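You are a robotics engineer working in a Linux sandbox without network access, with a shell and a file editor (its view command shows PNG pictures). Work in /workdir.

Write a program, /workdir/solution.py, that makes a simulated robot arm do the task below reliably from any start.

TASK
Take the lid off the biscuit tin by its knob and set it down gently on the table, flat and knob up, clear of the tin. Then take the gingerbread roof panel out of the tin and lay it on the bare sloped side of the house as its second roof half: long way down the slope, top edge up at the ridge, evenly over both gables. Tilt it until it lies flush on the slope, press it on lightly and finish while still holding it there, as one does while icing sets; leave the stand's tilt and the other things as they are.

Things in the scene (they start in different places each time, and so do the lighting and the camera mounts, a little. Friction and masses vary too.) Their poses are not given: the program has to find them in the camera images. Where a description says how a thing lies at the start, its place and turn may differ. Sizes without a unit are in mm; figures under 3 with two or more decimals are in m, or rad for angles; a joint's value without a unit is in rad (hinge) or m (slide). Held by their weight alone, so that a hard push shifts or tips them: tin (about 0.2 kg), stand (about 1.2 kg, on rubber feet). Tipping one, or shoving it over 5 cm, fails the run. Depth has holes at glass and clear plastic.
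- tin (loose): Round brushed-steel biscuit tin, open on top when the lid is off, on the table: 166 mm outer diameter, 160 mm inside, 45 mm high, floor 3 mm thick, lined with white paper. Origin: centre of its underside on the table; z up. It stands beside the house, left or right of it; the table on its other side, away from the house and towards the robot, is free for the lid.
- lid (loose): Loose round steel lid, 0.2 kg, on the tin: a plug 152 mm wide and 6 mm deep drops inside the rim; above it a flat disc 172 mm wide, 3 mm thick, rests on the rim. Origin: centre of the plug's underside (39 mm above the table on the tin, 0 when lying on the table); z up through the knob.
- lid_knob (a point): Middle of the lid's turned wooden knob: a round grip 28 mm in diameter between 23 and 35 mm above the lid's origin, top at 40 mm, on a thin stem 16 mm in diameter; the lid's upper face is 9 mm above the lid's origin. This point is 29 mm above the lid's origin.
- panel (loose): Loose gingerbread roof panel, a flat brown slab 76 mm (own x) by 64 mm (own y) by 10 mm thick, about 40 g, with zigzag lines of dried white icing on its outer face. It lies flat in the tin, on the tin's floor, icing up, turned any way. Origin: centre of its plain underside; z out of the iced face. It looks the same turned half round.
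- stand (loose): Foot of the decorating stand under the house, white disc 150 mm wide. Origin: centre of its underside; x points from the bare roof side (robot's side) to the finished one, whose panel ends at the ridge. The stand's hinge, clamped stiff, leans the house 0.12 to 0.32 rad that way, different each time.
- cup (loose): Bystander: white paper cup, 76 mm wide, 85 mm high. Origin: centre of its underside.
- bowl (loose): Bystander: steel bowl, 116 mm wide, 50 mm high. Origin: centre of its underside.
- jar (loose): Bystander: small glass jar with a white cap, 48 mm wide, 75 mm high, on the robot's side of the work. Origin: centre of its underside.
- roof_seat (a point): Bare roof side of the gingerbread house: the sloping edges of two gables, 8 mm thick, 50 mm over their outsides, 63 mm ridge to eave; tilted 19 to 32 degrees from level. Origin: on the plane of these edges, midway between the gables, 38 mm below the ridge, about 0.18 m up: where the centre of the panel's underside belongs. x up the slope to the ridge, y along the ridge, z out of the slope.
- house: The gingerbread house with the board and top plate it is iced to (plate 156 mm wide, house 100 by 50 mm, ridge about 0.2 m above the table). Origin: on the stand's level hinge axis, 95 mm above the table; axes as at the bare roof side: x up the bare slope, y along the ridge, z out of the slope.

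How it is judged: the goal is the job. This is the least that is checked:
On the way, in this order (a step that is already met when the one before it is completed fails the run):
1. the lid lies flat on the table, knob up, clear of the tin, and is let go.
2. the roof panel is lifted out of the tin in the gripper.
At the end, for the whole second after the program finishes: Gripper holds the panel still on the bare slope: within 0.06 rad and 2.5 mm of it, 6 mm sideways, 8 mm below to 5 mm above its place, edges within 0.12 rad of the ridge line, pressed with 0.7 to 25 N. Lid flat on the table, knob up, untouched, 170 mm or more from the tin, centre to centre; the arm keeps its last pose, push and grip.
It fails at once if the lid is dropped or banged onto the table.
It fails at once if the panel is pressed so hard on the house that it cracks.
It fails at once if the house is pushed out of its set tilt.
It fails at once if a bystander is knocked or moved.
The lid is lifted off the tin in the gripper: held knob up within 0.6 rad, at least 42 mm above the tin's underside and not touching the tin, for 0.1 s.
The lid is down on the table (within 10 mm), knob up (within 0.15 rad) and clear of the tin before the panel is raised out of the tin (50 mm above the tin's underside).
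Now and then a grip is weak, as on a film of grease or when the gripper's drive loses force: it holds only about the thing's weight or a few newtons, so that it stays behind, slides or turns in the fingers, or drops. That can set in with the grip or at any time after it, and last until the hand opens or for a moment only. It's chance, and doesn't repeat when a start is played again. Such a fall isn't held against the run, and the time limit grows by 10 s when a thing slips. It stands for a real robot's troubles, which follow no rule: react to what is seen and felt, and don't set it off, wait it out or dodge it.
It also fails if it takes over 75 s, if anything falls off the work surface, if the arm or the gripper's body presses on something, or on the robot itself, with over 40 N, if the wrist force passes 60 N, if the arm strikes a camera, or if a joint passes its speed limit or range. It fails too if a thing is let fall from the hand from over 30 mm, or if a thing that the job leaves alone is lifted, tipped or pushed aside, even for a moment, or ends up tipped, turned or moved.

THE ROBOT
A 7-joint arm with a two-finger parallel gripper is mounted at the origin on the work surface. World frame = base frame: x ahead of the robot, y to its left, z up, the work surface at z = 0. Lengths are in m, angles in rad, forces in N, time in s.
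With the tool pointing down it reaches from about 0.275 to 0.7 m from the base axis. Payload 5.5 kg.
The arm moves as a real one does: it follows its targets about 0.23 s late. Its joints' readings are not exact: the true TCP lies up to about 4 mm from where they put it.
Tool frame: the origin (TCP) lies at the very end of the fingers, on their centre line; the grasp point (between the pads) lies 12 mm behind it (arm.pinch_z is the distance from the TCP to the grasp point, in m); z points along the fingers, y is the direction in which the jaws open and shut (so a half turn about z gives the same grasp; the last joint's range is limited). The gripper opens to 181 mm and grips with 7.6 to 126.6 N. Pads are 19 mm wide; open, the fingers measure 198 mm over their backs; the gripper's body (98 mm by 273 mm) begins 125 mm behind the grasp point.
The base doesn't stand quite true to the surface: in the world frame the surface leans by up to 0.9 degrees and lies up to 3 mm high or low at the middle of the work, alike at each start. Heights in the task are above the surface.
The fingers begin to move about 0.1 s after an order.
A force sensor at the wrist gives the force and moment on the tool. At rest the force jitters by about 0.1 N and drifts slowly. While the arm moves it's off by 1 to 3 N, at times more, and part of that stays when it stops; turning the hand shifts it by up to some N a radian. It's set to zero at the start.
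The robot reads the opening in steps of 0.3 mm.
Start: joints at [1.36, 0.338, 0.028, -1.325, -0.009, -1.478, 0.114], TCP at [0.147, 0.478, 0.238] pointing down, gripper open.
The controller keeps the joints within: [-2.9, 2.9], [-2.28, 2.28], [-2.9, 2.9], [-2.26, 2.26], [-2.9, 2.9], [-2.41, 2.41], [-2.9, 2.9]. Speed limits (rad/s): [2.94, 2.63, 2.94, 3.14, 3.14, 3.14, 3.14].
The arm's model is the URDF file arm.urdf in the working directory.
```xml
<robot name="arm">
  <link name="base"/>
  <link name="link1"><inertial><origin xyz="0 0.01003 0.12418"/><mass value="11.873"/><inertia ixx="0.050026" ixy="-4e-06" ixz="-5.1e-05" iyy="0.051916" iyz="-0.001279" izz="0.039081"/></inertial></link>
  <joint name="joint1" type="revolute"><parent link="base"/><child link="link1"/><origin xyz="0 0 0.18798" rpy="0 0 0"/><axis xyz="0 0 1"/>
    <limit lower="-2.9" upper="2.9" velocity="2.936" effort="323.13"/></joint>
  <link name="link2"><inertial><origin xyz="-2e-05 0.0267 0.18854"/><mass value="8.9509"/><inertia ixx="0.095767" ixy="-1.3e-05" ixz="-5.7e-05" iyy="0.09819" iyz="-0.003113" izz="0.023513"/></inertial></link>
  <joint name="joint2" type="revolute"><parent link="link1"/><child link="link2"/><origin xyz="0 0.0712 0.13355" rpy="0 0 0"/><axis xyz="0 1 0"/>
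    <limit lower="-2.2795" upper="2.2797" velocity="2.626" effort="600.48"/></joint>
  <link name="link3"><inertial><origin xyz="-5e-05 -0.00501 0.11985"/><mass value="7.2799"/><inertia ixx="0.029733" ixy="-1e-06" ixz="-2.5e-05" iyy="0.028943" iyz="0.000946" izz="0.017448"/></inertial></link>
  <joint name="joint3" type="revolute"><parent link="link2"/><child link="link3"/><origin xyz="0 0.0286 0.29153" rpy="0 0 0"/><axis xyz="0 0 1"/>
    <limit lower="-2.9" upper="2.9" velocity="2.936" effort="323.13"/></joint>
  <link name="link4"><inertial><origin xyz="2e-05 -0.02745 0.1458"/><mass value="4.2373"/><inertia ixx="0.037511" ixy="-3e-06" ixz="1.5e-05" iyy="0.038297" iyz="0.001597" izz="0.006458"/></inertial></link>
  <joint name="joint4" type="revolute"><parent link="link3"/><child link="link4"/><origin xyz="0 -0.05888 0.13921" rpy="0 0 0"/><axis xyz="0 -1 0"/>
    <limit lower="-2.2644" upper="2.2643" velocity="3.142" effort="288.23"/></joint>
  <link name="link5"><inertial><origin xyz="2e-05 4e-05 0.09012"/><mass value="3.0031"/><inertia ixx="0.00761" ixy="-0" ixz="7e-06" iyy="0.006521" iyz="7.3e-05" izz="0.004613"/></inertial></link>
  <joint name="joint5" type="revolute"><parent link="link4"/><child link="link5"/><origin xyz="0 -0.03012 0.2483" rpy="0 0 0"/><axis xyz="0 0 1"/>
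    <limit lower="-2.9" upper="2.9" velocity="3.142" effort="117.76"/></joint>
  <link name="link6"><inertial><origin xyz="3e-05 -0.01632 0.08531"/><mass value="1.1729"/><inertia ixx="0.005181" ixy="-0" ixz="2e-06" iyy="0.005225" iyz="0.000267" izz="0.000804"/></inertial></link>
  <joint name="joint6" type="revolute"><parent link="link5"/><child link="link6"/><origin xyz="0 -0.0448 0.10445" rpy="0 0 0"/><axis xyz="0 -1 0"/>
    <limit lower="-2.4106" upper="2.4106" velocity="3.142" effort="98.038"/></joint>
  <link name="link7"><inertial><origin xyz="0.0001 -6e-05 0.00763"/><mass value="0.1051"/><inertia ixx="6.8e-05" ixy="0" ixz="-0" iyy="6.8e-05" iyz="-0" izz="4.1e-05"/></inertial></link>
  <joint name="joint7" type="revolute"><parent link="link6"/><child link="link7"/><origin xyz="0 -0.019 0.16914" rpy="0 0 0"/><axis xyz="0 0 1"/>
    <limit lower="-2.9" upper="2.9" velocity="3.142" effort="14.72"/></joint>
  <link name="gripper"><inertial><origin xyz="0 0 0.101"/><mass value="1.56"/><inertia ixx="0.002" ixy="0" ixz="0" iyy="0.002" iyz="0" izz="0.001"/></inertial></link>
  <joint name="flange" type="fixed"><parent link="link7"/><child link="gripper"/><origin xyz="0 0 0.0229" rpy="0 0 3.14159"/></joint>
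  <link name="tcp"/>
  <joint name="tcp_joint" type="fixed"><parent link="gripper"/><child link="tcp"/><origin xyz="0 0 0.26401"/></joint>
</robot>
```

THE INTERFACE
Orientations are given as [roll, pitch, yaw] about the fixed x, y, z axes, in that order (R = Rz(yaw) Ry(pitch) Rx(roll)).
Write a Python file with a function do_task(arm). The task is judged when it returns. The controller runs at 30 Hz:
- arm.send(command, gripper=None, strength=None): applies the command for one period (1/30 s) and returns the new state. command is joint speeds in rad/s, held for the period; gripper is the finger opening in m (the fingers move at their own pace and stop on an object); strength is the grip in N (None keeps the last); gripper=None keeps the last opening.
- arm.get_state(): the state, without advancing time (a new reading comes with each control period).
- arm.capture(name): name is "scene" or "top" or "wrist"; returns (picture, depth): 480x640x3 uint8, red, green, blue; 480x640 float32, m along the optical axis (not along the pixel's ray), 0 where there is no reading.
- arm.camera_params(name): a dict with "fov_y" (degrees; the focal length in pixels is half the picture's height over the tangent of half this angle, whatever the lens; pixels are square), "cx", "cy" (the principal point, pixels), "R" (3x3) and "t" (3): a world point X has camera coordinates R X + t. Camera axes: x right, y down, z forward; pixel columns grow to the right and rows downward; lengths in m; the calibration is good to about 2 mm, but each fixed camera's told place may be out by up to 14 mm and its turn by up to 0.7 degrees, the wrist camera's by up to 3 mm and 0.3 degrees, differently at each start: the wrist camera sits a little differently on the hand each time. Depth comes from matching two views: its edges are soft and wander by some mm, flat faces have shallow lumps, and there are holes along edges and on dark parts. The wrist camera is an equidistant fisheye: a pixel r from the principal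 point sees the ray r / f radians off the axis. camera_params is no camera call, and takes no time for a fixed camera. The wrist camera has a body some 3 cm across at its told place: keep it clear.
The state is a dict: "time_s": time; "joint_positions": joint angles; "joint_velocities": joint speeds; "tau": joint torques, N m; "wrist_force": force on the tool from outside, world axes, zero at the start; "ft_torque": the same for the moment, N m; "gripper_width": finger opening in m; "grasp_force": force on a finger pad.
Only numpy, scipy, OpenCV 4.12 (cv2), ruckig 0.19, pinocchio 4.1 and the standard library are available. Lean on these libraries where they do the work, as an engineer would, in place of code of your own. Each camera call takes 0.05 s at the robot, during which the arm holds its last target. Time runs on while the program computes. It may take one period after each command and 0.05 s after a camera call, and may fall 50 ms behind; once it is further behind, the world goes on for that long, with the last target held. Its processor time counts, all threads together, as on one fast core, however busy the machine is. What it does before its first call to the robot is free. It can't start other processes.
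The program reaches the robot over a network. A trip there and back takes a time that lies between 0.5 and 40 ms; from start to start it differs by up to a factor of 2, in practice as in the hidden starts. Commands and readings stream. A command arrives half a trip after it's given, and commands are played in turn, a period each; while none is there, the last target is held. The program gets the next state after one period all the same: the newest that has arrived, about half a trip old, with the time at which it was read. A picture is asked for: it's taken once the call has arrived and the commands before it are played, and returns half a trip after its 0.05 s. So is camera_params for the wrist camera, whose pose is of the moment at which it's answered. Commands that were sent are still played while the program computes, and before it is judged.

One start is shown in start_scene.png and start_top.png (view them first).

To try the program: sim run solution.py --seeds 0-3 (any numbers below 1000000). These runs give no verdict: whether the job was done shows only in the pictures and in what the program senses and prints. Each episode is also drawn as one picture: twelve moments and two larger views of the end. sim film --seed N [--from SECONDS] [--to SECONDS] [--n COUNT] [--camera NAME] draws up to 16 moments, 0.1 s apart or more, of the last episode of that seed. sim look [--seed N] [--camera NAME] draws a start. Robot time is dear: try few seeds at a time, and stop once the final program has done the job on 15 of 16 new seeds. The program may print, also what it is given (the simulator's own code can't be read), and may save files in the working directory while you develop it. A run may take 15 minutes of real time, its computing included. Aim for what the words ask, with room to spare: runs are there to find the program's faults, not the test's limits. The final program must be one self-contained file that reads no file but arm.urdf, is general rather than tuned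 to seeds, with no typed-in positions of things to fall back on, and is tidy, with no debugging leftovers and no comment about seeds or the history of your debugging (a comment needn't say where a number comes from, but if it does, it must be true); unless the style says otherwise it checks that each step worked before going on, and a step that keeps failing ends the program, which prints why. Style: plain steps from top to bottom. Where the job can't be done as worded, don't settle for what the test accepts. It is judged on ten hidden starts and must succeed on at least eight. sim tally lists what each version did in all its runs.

View /workdir/start_scene.png

View /workdir/start_top.png

```bash
cd /workdir; ls -la; sim --help; sim run --help; sim film --help; sim look --help; cat arm.urdf | head -5; nproc; python3 -V
```

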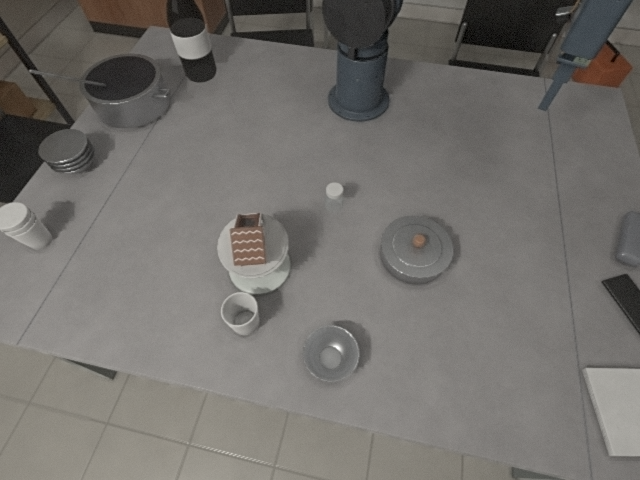

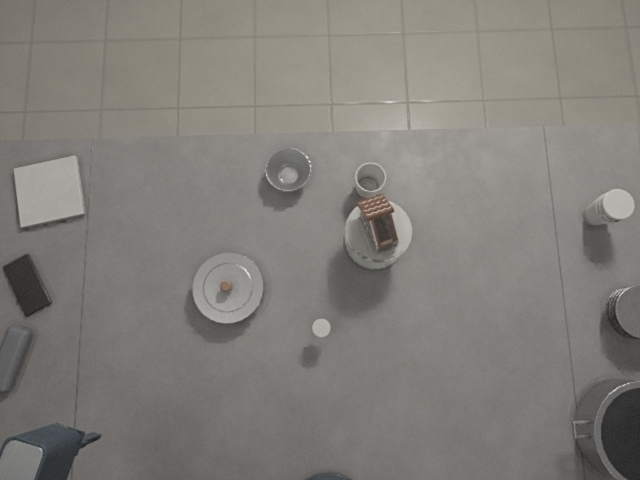

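```text
total 728
drwxr-xr-x  3 agent agent   4096 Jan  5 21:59 .
drwxr-xr-x 23 root  root    4096 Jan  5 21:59 ..
-rw-r--r--  1 agent agent   3493 Jan  1  1970 arm.urdf
drwxr-xr-x  2 agent agent   4096 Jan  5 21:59 pics
-rw-r--r--  1 agent agent 383417 Jan  1  1970 start_scene.png
-rw-r--r--  1 agent agent 342528 Jan  1  1970 start_top.png
usage: sim [-h] {run,look,film,tally} ...

positional arguments:
  {run,look,film,tally}

options:
  -h, --help            show this help message and exit
usage: sim run [-h] [--seeds SEEDS] [--film] program

positional arguments:
  program

options:
  -h, --help     show this help message and exit
  --seeds SEEDS
  --film
usage: sim film [-h] [--seed SEED] [--from START] [--to STOP] [--n N]
                [--camera CAMERA]

options:
  -h, --help       show this help message and exit
  --seed SEED
  --from START
  --to STOP
  --n N
  --camera CAMERA
usage: sim look [-h] [--seed SEED] [--camera CAMERA]

options:
  -h, --help       show this help message and exit
  --seed SEED
  --camera CAMERA
<robot name="arm">
  <link name="base"/>
  <link name="link1"><inertial><origin xyz="0 0.01003 0.12418"/><mass value="11.873"/><inertia ixx="0.050026" ixy="-4e-06" ixz="-5.1e-05" iyy="0.051916" iyz="-0.001279" izz="0.039081"/></inertial></link>
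  <joint name="joint1" type="revolute"><parent link="base"/><child link="link1"/><origin xyz="0 0 0.18798" rpy="0 0 0"/><axis xyz="0 0 1"/>
    <limit lower="-2.9" upper="2.9" velocity="2.936" effort="323.13"/></joint>
4
Python 3.13.15
```

```bash
cd /workdir; mkdir -p dev data; cat > dev/cap.py <<'E'
import numpy as np, pickle, time, os
def do_task(arm):
    d={}
    print([a for a in dir(arm) if not a.startswith('_')], arm.pinch_z)
    print(arm.get_state())
    for n in ('scene','top','wrist'):
        d[n]=(*arm.capture(n),arm.camera_params(n))
        print(n,d[n][2])
    d['s']=arm.get_state()
    pickle.dump(d,open('data/start_%d.pkl'%int(abs(d['top'][2]['t'][0])*1e6),'wb'))
E
sim run dev/cap.py --seeds 0-5; ls data pics
```

```text
seed 0: ran (1.46 s)
  peaks (forces smoothed over 0.04 s; joint_speed as a share of its limit): {'wrist_N': 0.04, 'joint_speed': 0.0}
  printed:
    ['MotionError', 'camera_params', 'capture', 'get_state', 'pinch_z', 'send'] 0.0115
    {'time_s': 0.0, 'joint_positions': array([ 1.35979815,  0.33866354,  0.02808259, -1.32553949, -0.00920345,
           -1.47850985,  0.11410538]), 'joint_velocities': array([-0.00063669, -0.0002568 , -0.00048268,  0.00031634,  0.00037961,
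            0.00045622,  0.00020917]), 'tau': array([-1.27671496e-01, -5.41596513e+01, -3.12861613e+00,  2.57873401e+01,
           -2.39766105e+00,  4.01915469e-02,  2.72446968e-02]), 'wrist_force': array([0., 0., 0.]), 'ft_torque': array([-0.00281752, -0.00182248, -0.00423799]), 'grasp_force': 0.0, 'gripper_width': 0.18082299999999998}
    scene {'fov_y': 63.838330633269315, 'cx': 320.7653076472339, 'cy': 238.61460852189387, 'R': array([[-0.26158492,  0.96517623, -0.00285926],
           [ 0.83765192,  0.22554922, -0.49746036],
           [-0.47949201, -0.13252319, -0.867482  ]]), 't': array([ 0.1562932 , -0.4590706 ,  1.24937757])}
    top {'fov_y': 50.42300968051005, 'cx': 320.6862918284887, 'cy': 238.6056071664497, 'R': array([[-0.03055728, -0.99945319,  0.012632  ],
           [-0.97654006,  0.02715686, -0.2136165 ],
           [ 0.21315665, -0.0188632 , -0.97683592]]), 't': array([0.00913992, 0.6552897 , 1.13308957])}
    wrist {'fov_y': 60.31146776524322, 'cx': 325.2429753896453, 'cy': 238.4718082259466, 'R': array([[ 0.95584668, -0.29386359, -0.00114679],
           [-0.28619327, -0.93176928,  0.22338179],
           [-0.06671232, -0.21319054, -0.97473035]]), 't': array([0.01630572, 0.4587392 , 0.59952835])}
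seed 1: ran (1.46 s)
  peaks (forces smoothed over 0.04 s; joint_speed as a share of its limit): {'wrist_N': 0.04, 'joint_speed': 0.0}
  printed:
    ['MotionError', 'camera_params', 'capture', 'get_state', 'pinch_z', 'send'] 0.0115
    {'time_s': 0.0, 'joint_positions': array([ 1.35980154,  0.33866665,  0.02807786, -1.32554286, -0.00920249,
           -1.47850088,  0.11409868]), 'joint_velocities': array([-5.45363338e-04, -2.48578878e-05,  7.08879013e-04,  8.56638343e-04,
            4.58010535e-04, -1.78479983e-05,  3.88102493e-04]), 'tau': array([-1.23691439e-01, -5.41300359e+01, -3.11437893e+00,  2.58225940e+01,
           -2.37128002e+00,  5.15659366e-02,  2.67809992e-02]), 'wrist_force': array([0., 0., 0.]), 'ft_torque': array([ 0.0041821 , -0.00956844,  0.00283092]), 'grasp_force': 0.0, 'gripper_width': 0.18082299999999998}
    scene {'fov_y': 63.838330633269315, 'cx': 320.7653076472339, 'cy': 238.61460852189387, 'R': array([[-0.19127468,  0.98151703, -0.0061908 ],
           [ 0.84765363,  0.16200128, -0.50521175],
           [-0.49487101, -0.10188186, -0.86297321]]), 't': array([ 0.10551165, -0.48035573,  1.21925051])}
    top {'fov_y': 50.42300968051005, 'cx': 320.6862918284887, 'cy': 238.6056071664497, 'R': array([[-3.90726074e-02, -9.99236234e-01,  5.28406241e-04],
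           [-9.74367987e-01,  3.79829442e-02, -2.21730289e-01],
           [ 2.21540869e-01, -9.17844266e-03, -9.75107891e-01]]), 't': array([0.04035169, 0.64040061, 1.14780994])}
    wrist {'fov_y': 60.31146776524322, 'cx': 325.2429753896453, 'cy': 238.4718082259466, 'R': array([[ 0.95584668, -0.29386359, -0.00114679],
           [-0.28619327, -0.93176928,  0.22338179],
           [-0.06671232, -0.21319054, -0.97473035]]), 't': array([0.01630596, 0.45873846, 0.59953136])}
seed 2: ran (1.46 s)
  peaks (forces smoothed over 0.04 s; joint_speed as a share of its limit): {'wrist_N': 0.04, 'joint_speed': 0.0}
  printed:
    ['MotionError', 'camera_params', 'capture', 'get_state', 'pinch_z', 'send'] 0.0115
    {'time_s': 0.0, 'joint_positions': array([ 1.3598061 ,  0.33866677,  0.02808005, -1.32553981, -0.00920618,
           -1.47849816,  0.11410094]), 'joint_velocities': array([ 0.00037718,  0.00022433,  0.00040884, -0.00013897,  0.00038091,
           -0.00033652,  0.00019505]), 'tau': array([-1.28205769e-01, -5.41572195e+01, -3.15864149e+00,  2.57870171e+01,
           -2.38954759e+00,  4.22015022e-02, -4.78904406e-03]), 'wrist_force': array([0., 0., 0.]), 'ft_torque': array([ 0.00105325,  0.00549485, -0.0029927 ]), 'grasp_force': 0.0, 'gripper_width': 0.18082299999999998}
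    scene {'fov_y': 63.838330633269315, 'cx': 320.7653076472339, 'cy': 238.61460852189387, 'R': array([[-0.2778675 ,  0.96043236, -0.01895588],
           [ 0.83049978,  0.23026562, -0.50719607],
           [-0.48276263, -0.15667616, -0.8616222 ]]), 't': array([ 0.17976621, -0.47203203,  1.24130246])}
    top {'fov_y': 50.42300968051005, 'cx': 320.6862918284887, 'cy': 238.6056071664497, 'R': array([[-0.10180882, -0.99467985,  0.0157148 ],
           [-0.97011755,  0.09577269, -0.22293391],
           [ 0.22024282, -0.03794184, -0.97470689]]), 't': array([0.05930504, 0.65855447, 1.15867301])}
    wrist {'fov_y': 60.31146776524322, 'cx': 325.2429753896453, 'cy': 238.4718082259466, 'R': array([[ 0.95584668, -0.29386359, -0.00114679],
           [-0.28619327, -0.93176928,  0.22338179],
           [-0.06671232, -0.21319054, -0.97473035]]), 't': array([0.01630887, 0.4587344 , 0.59953268])}
seed 3: ran (1.46 s)
  peaks (forces smoothed over 0.04 s; joint_speed as a share of its limit): {'wrist_N': 0.04, 'joint_speed': 0.0}
  printed:
    ['MotionError', 'camera_params', 'capture', 'get_state', 'pinch_z', 'send'] 0.0115
    {'time_s': 0.0, 'joint_positions': array([ 1.35980281,  0.33866616,  0.02807666, -1.32554019, -0.00919793,
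           -1.47850267,  0.11410201]), 'joint_velocities': array([ 5.11734279e-05,  3.47589590e-04, -8.86885281e-05,  6.44523000e-06,
            7.83325653e-05, -8.71920300e-04,  1.13600165e-04]), 'tau': array([-9.81384152e-02, -5.41445727e+01, -3.14317962e+00,  2.57599707e+01,
           -2.39031754e+00,  5.93910253e-02,  3.29618605e-02]), 'wrist_force': array([0., 0., 0.]), 'ft_torque': array([-0.00278337, -0.00386938, -0.00591696]), 'grasp_force': 0.0, 'gripper_width': 0.18082299999999998}
    scene {'fov_y': 63.838330633269315, 'cx': 320.7653076472339, 'cy': 238.61460852189387, 'R': array([[-0.25151196,  0.96759708, -0.0223074 ],
           [ 0.83952822,  0.20663788, -0.50248696],
           [-0.48159536, -0.14510917, -0.86429696]]), 't': array([ 0.16785109, -0.47996   ,  1.24149712])}
    top {'fov_y': 50.42300968051005, 'cx': 320.6862918284887, 'cy': 238.6056071664497, 'R': array([[ 0.02332212, -0.99963019,  0.01398424],
           [-0.982065  , -0.02552563, -0.18680677],
           [ 0.18709465, -0.0093767 , -0.98229714]]), 't': array([-0.0036362 ,  0.63334336,  1.17719538])}
    wrist {'fov_y': 60.31146776524322, 'cx': 325.2429753896453, 'cy': 238.4718082259466, 'R': array([[ 0.95584668, -0.29386359, -0.00114679],
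           [-0.28619327, -0.93176928,  0.22338179],
           [-0.06671232, -0.21319054, -0.97473035]]), 't': array([0.0163068 , 0.45873753, 0.59953006])}
seed 4: ran (1.46 s)
  peaks (forces smoothed over 0.04 s; joint_speed as a share of its limit): {'wrist_N': 0.04, 'joint_speed': 0.0}
  printed:
    ['MotionError', 'camera_params', 'capture', 'get_state', 'pinch_z', 'send'] 0.0115
    {'time_s': 0.0, 'joint_positions': array([ 1.35980234,  0.33866679,  0.02807909, -1.32553747, -0.00920179,
           -1.4785029 ,  0.11409465]), 'joint_velocities': array([-0.00019272, -0.00027549, -0.00025216,  0.00046364,  0.00031786,
           -0.00061702,  0.00011198]), 'tau': array([-1.17577767e-01, -5.41811874e+01, -3.15400205e+00,  2.57924482e+01,
           -2.40378995e+00,  8.11895777e-02, -1.19633717e-02]), 'wrist_force': array([0., 0., 0.]), 'ft_torque': array([ 0.01099026, -0.00789366,  0.01180228]), 'grasp_force': 0.0, 'gripper_width': 0.18082299999999998}
    scene {'fov_y': 63.838330633269315, 'cx': 320.7653076472339, 'cy': 238.61460852189387, 'R': array([[-0.23296303,  0.97230648, -0.01866361],
           [ 0.82599413,  0.18770444, -0.53150798],
           [-0.51328541, -0.13923774, -0.84684765]]), 't': array([ 0.1221327 , -0.43767821,  1.26596749])}
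    top {'fov_y': 50.42300968051005, 'cx': 320.6862918284887, 'cy': 238.6056071664497, 'R': array([[ 7.95302059e-02, -9.96671434e-01,  1.79164208e-02],
           [-9.71879885e-01, -8.15231697e-02, -2.20915055e-01],
           [ 2.21640328e-01,  1.56810857e-04, -9.75128474e-01]]), 't': array([-0.04011406,  0.64310209,  1.14706532])}
    wrist {'fov_y': 60.31146776524322, 'cx': 325.2429753896453, 'cy': 238.4718082259466, 'R': array([[ 0.95584668, -0.29386359, -0.00114679],
           [-0.28619327, -0.93176928,  0.22338179],
           [-0.06671232, -0.21319054, -0.97473035]]), 't': array([0.01630501, 0.45873963, 0.59953198])}
seed 5: ran (1.46 s)
  peaks (forces smoothed over 0.04 s; joint_speed as a share of its limit): {'wrist_N': 0.04, 'joint_speed': 0.0}
  printed:
    ['MotionError', 'camera_params', 'capture', 'get_state', 'pinch_z', 'send'] 0.0115
    {'time_s': 0.0, 'joint_positions': array([ 1.35980307,  0.3386632 ,  0.02807821, -1.32554536, -0.00920114,
           -1.47850716,  0.11409363]), 'joint_velocities': array([-0.00031848, -0.00055176,  0.00022448,  0.00030661,  0.00035362,
           -0.00127961, -0.00025012]), 'tau': array([-1.05225257e-01, -5.41883805e+01, -3.12685906e+00,  2.57463389e+01,
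           -2.40913412e+00,  3.48465648e-02,  3.93302950e-02]), 'wrist_force': array([0., 0., 0.]), 'ft_torque': array([-0.0009288 ,  0.00248611,  0.00398526]), 'grasp_force': 0.0, 'gripper_width': 0.18082299999999998}
    scene {'fov_y': 63.838330633269315, 'cx': 320.7653076472339, 'cy': 238.61460852189387, 'R': array([[-0.27362486,  0.96181401, -0.00657689],
           [ 0.83540174,  0.23426207, -0.49721747],
           [-0.47669001, -0.14154541, -0.86760102]]), 't': array([ 0.18200281, -0.47336374,  1.23641167])}
    top {'fov_y': 50.42300968051005, 'cx': 320.6862918284887, 'cy': 238.6056071664497, 'R': array([[-0.10946927, -0.99391175,  0.01248644],
           [-0.97131606,  0.10429589, -0.21369948],
           [ 0.21109614, -0.03552181, -0.97681965]]), 't': array([0.06195651, 0.63794539, 1.14189656])}
    wrist {'fov_y': 60.31146776524322, 'cx': 325.2429753896453, 'cy': 238.4718082259466, 'R': array([[ 0.95584668, -0.29386359, -0.00114679],
           [-0.28619327, -0.93176928,  0.22338179],
           [-0.06671232, -0.21319054, -0.97473035]]), 't': array([0.01630883, 0.45873472, 0.5995308 ])}
6 run
data:
start_3636.pkl
start_40114.pkl
start_40351.pkl
start_59305.pkl
start_61956.pkl
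start_9139.pkl

pics:
```

```bash
cd /workdir; cat > dev/v1.py <<'E'
import numpy as np, pickle, cv2, pinocchio as pin
ids=[9139,40351,59305,3636,40114,61956]
def cloud(dep,p,fish=False):
    f=240/np.tan(np.radians(p['fov_y'])/2)
    u,v=np.meshgrid(np.arange(640)-p['cx'],np.arange(480)-p['cy'])
    x,y=u/f,v/f
    if fish:
        r=np.hypot(x,y); k=np.tan(r)/np.maximum(r,1e-9); x*=k;y*=k
    P=np.stack([x*dep,y*dep,dep],-1)
    return (P-p['t'])@p['R']
rows=[]
for i in ids:
    d=pickle.load(open(f'data/start_{i}.pkl','rb'))
    im,dep,p=d['top']
    P=cloud(dep,p)
    h=cv2.applyColorMap(np.clip((P[...,2]+.03)/.25*255,0,255).astype('u1'),cv2.COLORMAP_TURBO); h[dep==0]=0
    rows.append(np.vstack([im[100:420,100:540,::-1],h[100:420,100:540]]))
cv2.imwrite('pics/a.png',np.vstack([np.hstack(rows[:3]),np.hstack(rows[3:])]))
im,dep,p=d['wrist']
h=cv2.applyColorMap(np.clip(dep/.6*255,0,255).astype('u1'),cv2.COLORMAP_TURBO); h[dep==0]=0
cv2.imwrite('pics/b.png',np.hstack([im[...,::-1],h]))
m=pin.buildModelFromUrdf('arm.urdf');da=m.createData()
pin.framesForwardKinematics(m,da,d['s']['joint_positions']);T=da.oMf[m.getFrameId('tcp')]
print(T); C=pin.SE3(p['R'].T,-p['R'].T@p['t']); print(T.inverse()*C)
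print(dep[dep>0].min())
for n in ('top','scene'): p=d[n][2]; print(-p['R'].T@p['t'])
E
python3 dev/v1.py
```

View /workdir/pics/a.png

View /workdir/pics/b.png

```text
  R =
    0.293373     0.955998 -0.000340227
    0.955998    -0.293373 -0.000938972
-0.000997469 -4.97873e-05           -1
  p = 0.146577 0.477736 0.238056

  R =
-0.000512084    -0.974953    -0.222409
    0.999999  -0.00025516  -0.00118392
  0.00109751    -0.222409     0.974953
  p =  0.0811153 -0.0154426  -0.243951

0.05000105
[0.38537898 0.03560645 1.25098198]
[1.03463448 0.11084671 0.83854432]
```

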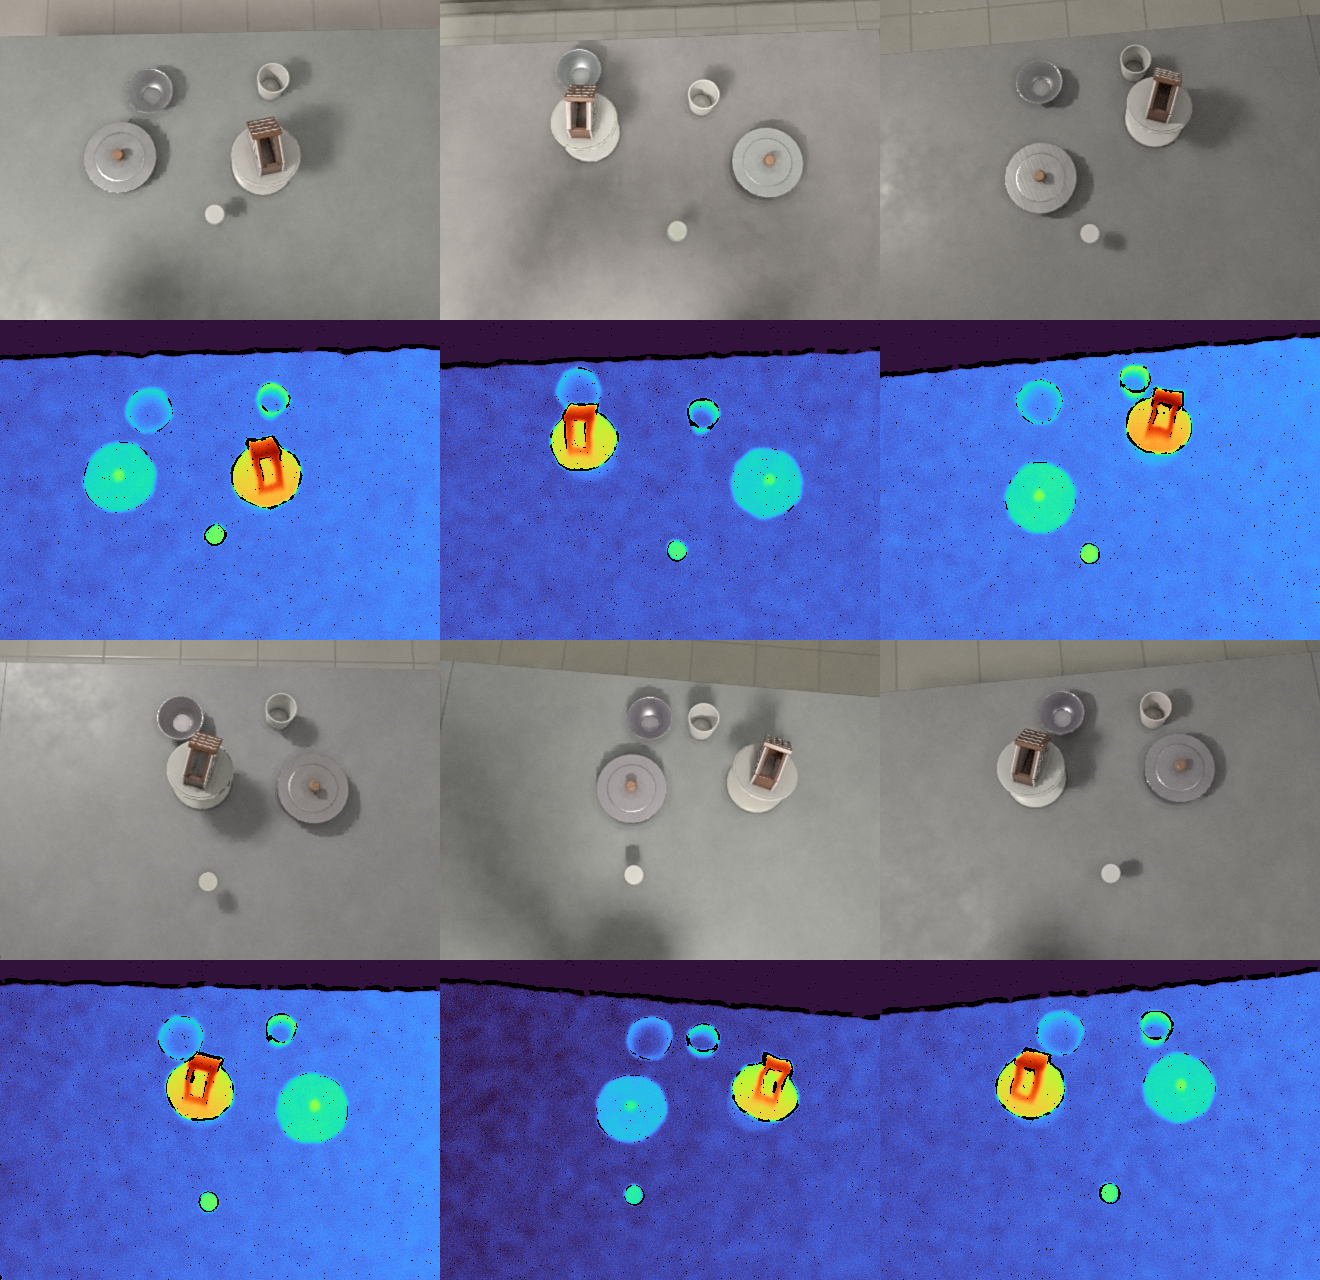

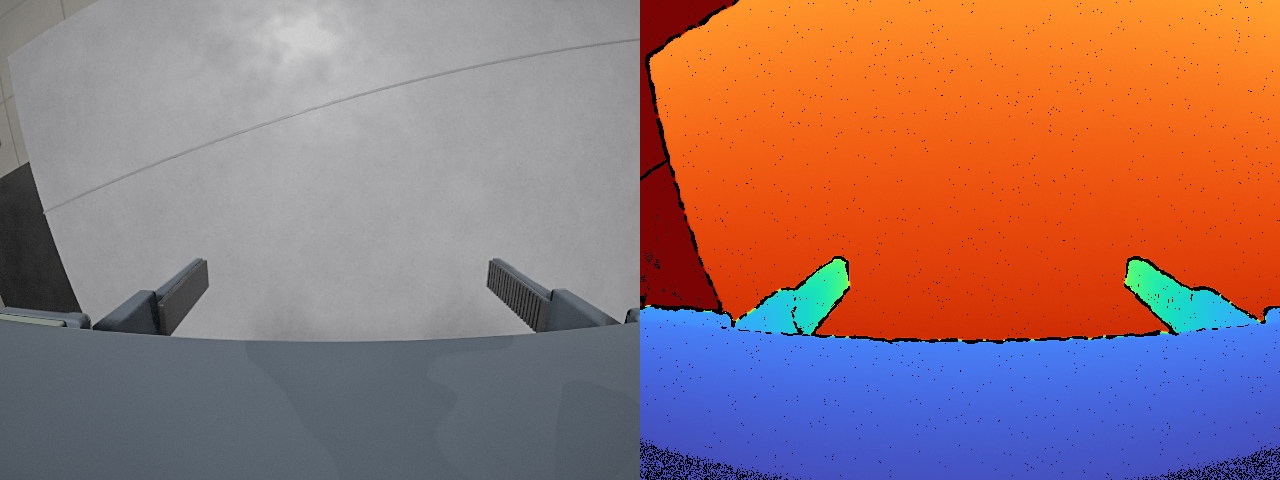

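```bash
cd /workdir; cat > dev/base.py <<'E'
import numpy as np, cv2, pinocchio as pin, pickle
from scipy import ndimage
from scipy.spatial.transform import Rotation
DT=1/30
MODEL=pin.buildModelFromUrdf('arm.urdf'); DATA=MODEL.createData(); TCP=MODEL.getFrameId('tcp')
def fk(q):
    pin.framesForwardKinematics(MODEL,DATA,q); return DATA.oMf[TCP].copy()
def ik(T,q):
    q=q.copy()
    for i in range(20):
        C=fk(q)
        e=np.r_[T.translation-C.translation,pin.log3(T.rotation@C.rotation.T)]
        if np.linalg.norm(e)<1e-7: break
        J=pin.computeFrameJacobian(MODEL,DATA,q,TCP,pin.LOCAL_WORLD_ALIGNED)
        W=np.array([1,1,.1,1,1,1,1])
        q+=W*(J.T@np.linalg.solve((J*W)@J.T+1e-6*np.eye(6),e))
    return q
def down(p,yaw):
    c,s=np.cos(yaw),np.sin(yaw)
    return pin.SE3(np.array([[c,s,0],[s,-c,0],[0,0,-1.]]),np.array(p,float))
def cloud(dep,p,fish=False):
    f=240/np.tan(np.radians(p['fov_y'])/2)
    u,v=np.meshgrid(np.arange(640)-p['cx'],np.arange(480)-p['cy'])
    x,y=u/f,v/f
    if fish:
        r=np.hypot(x,y); k=np.tan(r)/np.maximum(r,1e-9); x*=k;y*=k
    P=np.stack([x*dep,y*dep,dep],-1)
    return (P-p['t'])@p['R']
def survey(im,dep,p):
    P=cloud(dep,p); r=np.hypot(P[...,0],P[...,1])
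    ok=(dep>0)&(r>.22)&(r<.85)&(P[...,0]>.15)
    Q=P[ok&(abs(P[...,2])<.04)][::20]; k=np.ones(len(Q),bool)
    A=np.c_[Q[:,:2],np.ones(len(Q))]
    for t in (.015,.008,.005,.005):
        c=np.linalg.lstsq(A[k],Q[k,2],rcond=None)[0]; k=abs(A@c-Q[:,2])<t
    H=P[...,2]-P[...,:2]@c[:2]-c[2]
    f=im.astype(float); br=(f[...,0]-f[...,2])/(f.sum(-1)+1)>.1
    out={}
    L,n=ndimage.label(ok&(H>.03))
    for i in range(1,n+1):
        m=L==i
        if m.sum()<1000: continue
        h=np.median(H[m]); b=m&br
        if b.sum()>20 and .035<h<.06: out['knob']=np.median(P[b],0)
        if b.sum()>100 and .1<h<.2:
            X=P[m&(H>.16)&br]; xy=X[:,:2]; w,v=np.linalg.eigh(np.cov(xy.T)); a=v[:,1]*np.sign(v[0,1])
            out['house']=X.mean(0); out['yaw']=np.arctan2(a[1],a[0])
    out['c']=c
    return out
class Robot:
    def __init__(s,arm):
        s.arm=arm; s.st=arm.get_state(); s.q=s.st['joint_positions'].copy(); s.log=[]
    def step(s,q,**k):
        s.st=s.arm.send((q-s.q)/DT,**k); s.q=q; s.log.append((q,s.st))
    def wait(s,t,**k):
        for i in range(round(t/DT)): s.step(s.q,**k)
    def move(s,T,dur):
        A=fk(s.q); w=pin.log3(T.rotation@A.rotation.T); n=round(dur/DT)
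        for i in range(1,n+1):
            u=i/n; u=u**3*(10-15*u+6*u*u)
            s.step(ik(pin.SE3(pin.exp3(w*u)@A.rotation,A.translation+(T.translation-A.translation)*u),s.q))
    def cap(s,n='wrist'):
        return (*s.arm.capture(n),s.arm.camera_params(n),s.arm.get_state())
E
cat > dev/t.py <<'E'
exec(open('dev/base.py').read())
for i in [9139,40351,59305,3636,40114,61956]:
    d=pickle.load(open(f'data/start_{i}.pkl','rb')); print({k:np.round(v,3) for k,v in survey(*d['top']).items()})
E
python3 dev/t.py
cat dev/base.py > dev/ex.py; cat >> dev/ex.py <<'E'
def do_task(arm):
    r=Robot(arm); d={}
    d['top']=r.cap('top'); o=survey(*d['top'][:3]); d['o']=o
    k=o['knob']; h=o['house']
    r.move(down([k[0],k[1],.3],np.arctan2(k[1],k[0])),2.5)
    for j,(tilt,dist,dy) in enumerate([(0,.1,0),(.45,.10,0),(.45,.04,0)]):
        T=down(h,o['yaw'])*pin.SE3(pin.exp3(np.array([0,tilt,0])),np.zeros(3))*pin.SE3(np.eye(3),np.array([-.02,0,-dist]))
        r.move(T,1.6); r.wait(.6); d['h%d'%j]=r.cap()
    r.move(down([h[0],h[1],.3],o['yaw']),1)
    r.move(down([k[0],k[1],.3],np.arctan2(k[1],k[0])),1.5)
    r.wait(.1,gripper=.07)
    r.move(down([k[0],k[1],.12],np.arctan2(k[1],k[0])),1.3); r.wait(1); d['k']=r.cap()
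    d['log']=r.log
    pickle.dump(d,open('data/ex_%d.pkl'%int(abs(d['top'][2]['t'][0])*1e6),'wb'))
E
```

```text
{'house': array([ 0.622, -0.107,  0.19 ]), 'yaw': np.float64(0.256), 'knob': array([0.623, 0.229, 0.078]), 'c': array([-0.003, -0.013,  0.007])}
{'house': array([0.704, 0.195, 0.18 ]), 'yaw': np.float64(-0.071), 'knob': array([ 0.579, -0.239,  0.072]), 'c': array([-0.004, -0.005, -0.003])}
{'house': array([ 0.724, -0.152,  0.195]), 'yaw': np.float64(-0.394), 'knob': array([0.584, 0.145, 0.081]), 'c': array([ 0.004, -0.013,  0.007])}
{'house': array([0.662, 0.058, 0.184]), 'yaw': np.float64(-0.348), 'knob': array([ 0.615, -0.211,  0.085]), 'c': array([-0.002, -0.023,  0.004])}
{'house': array([ 0.665, -0.233,  0.163]), 'yaw': np.float64(-0.357), 'knob': array([0.624, 0.083, 0.062]), 'c': array([-0.003, -0.014, -0.012])}
{'house': array([0.691, 0.146, 0.181]), 'yaw': np.float64(-0.542), 'knob': array([ 0.652, -0.2  ,  0.079]), 'c': array([-0.002, -0.015,  0.   ])}
```

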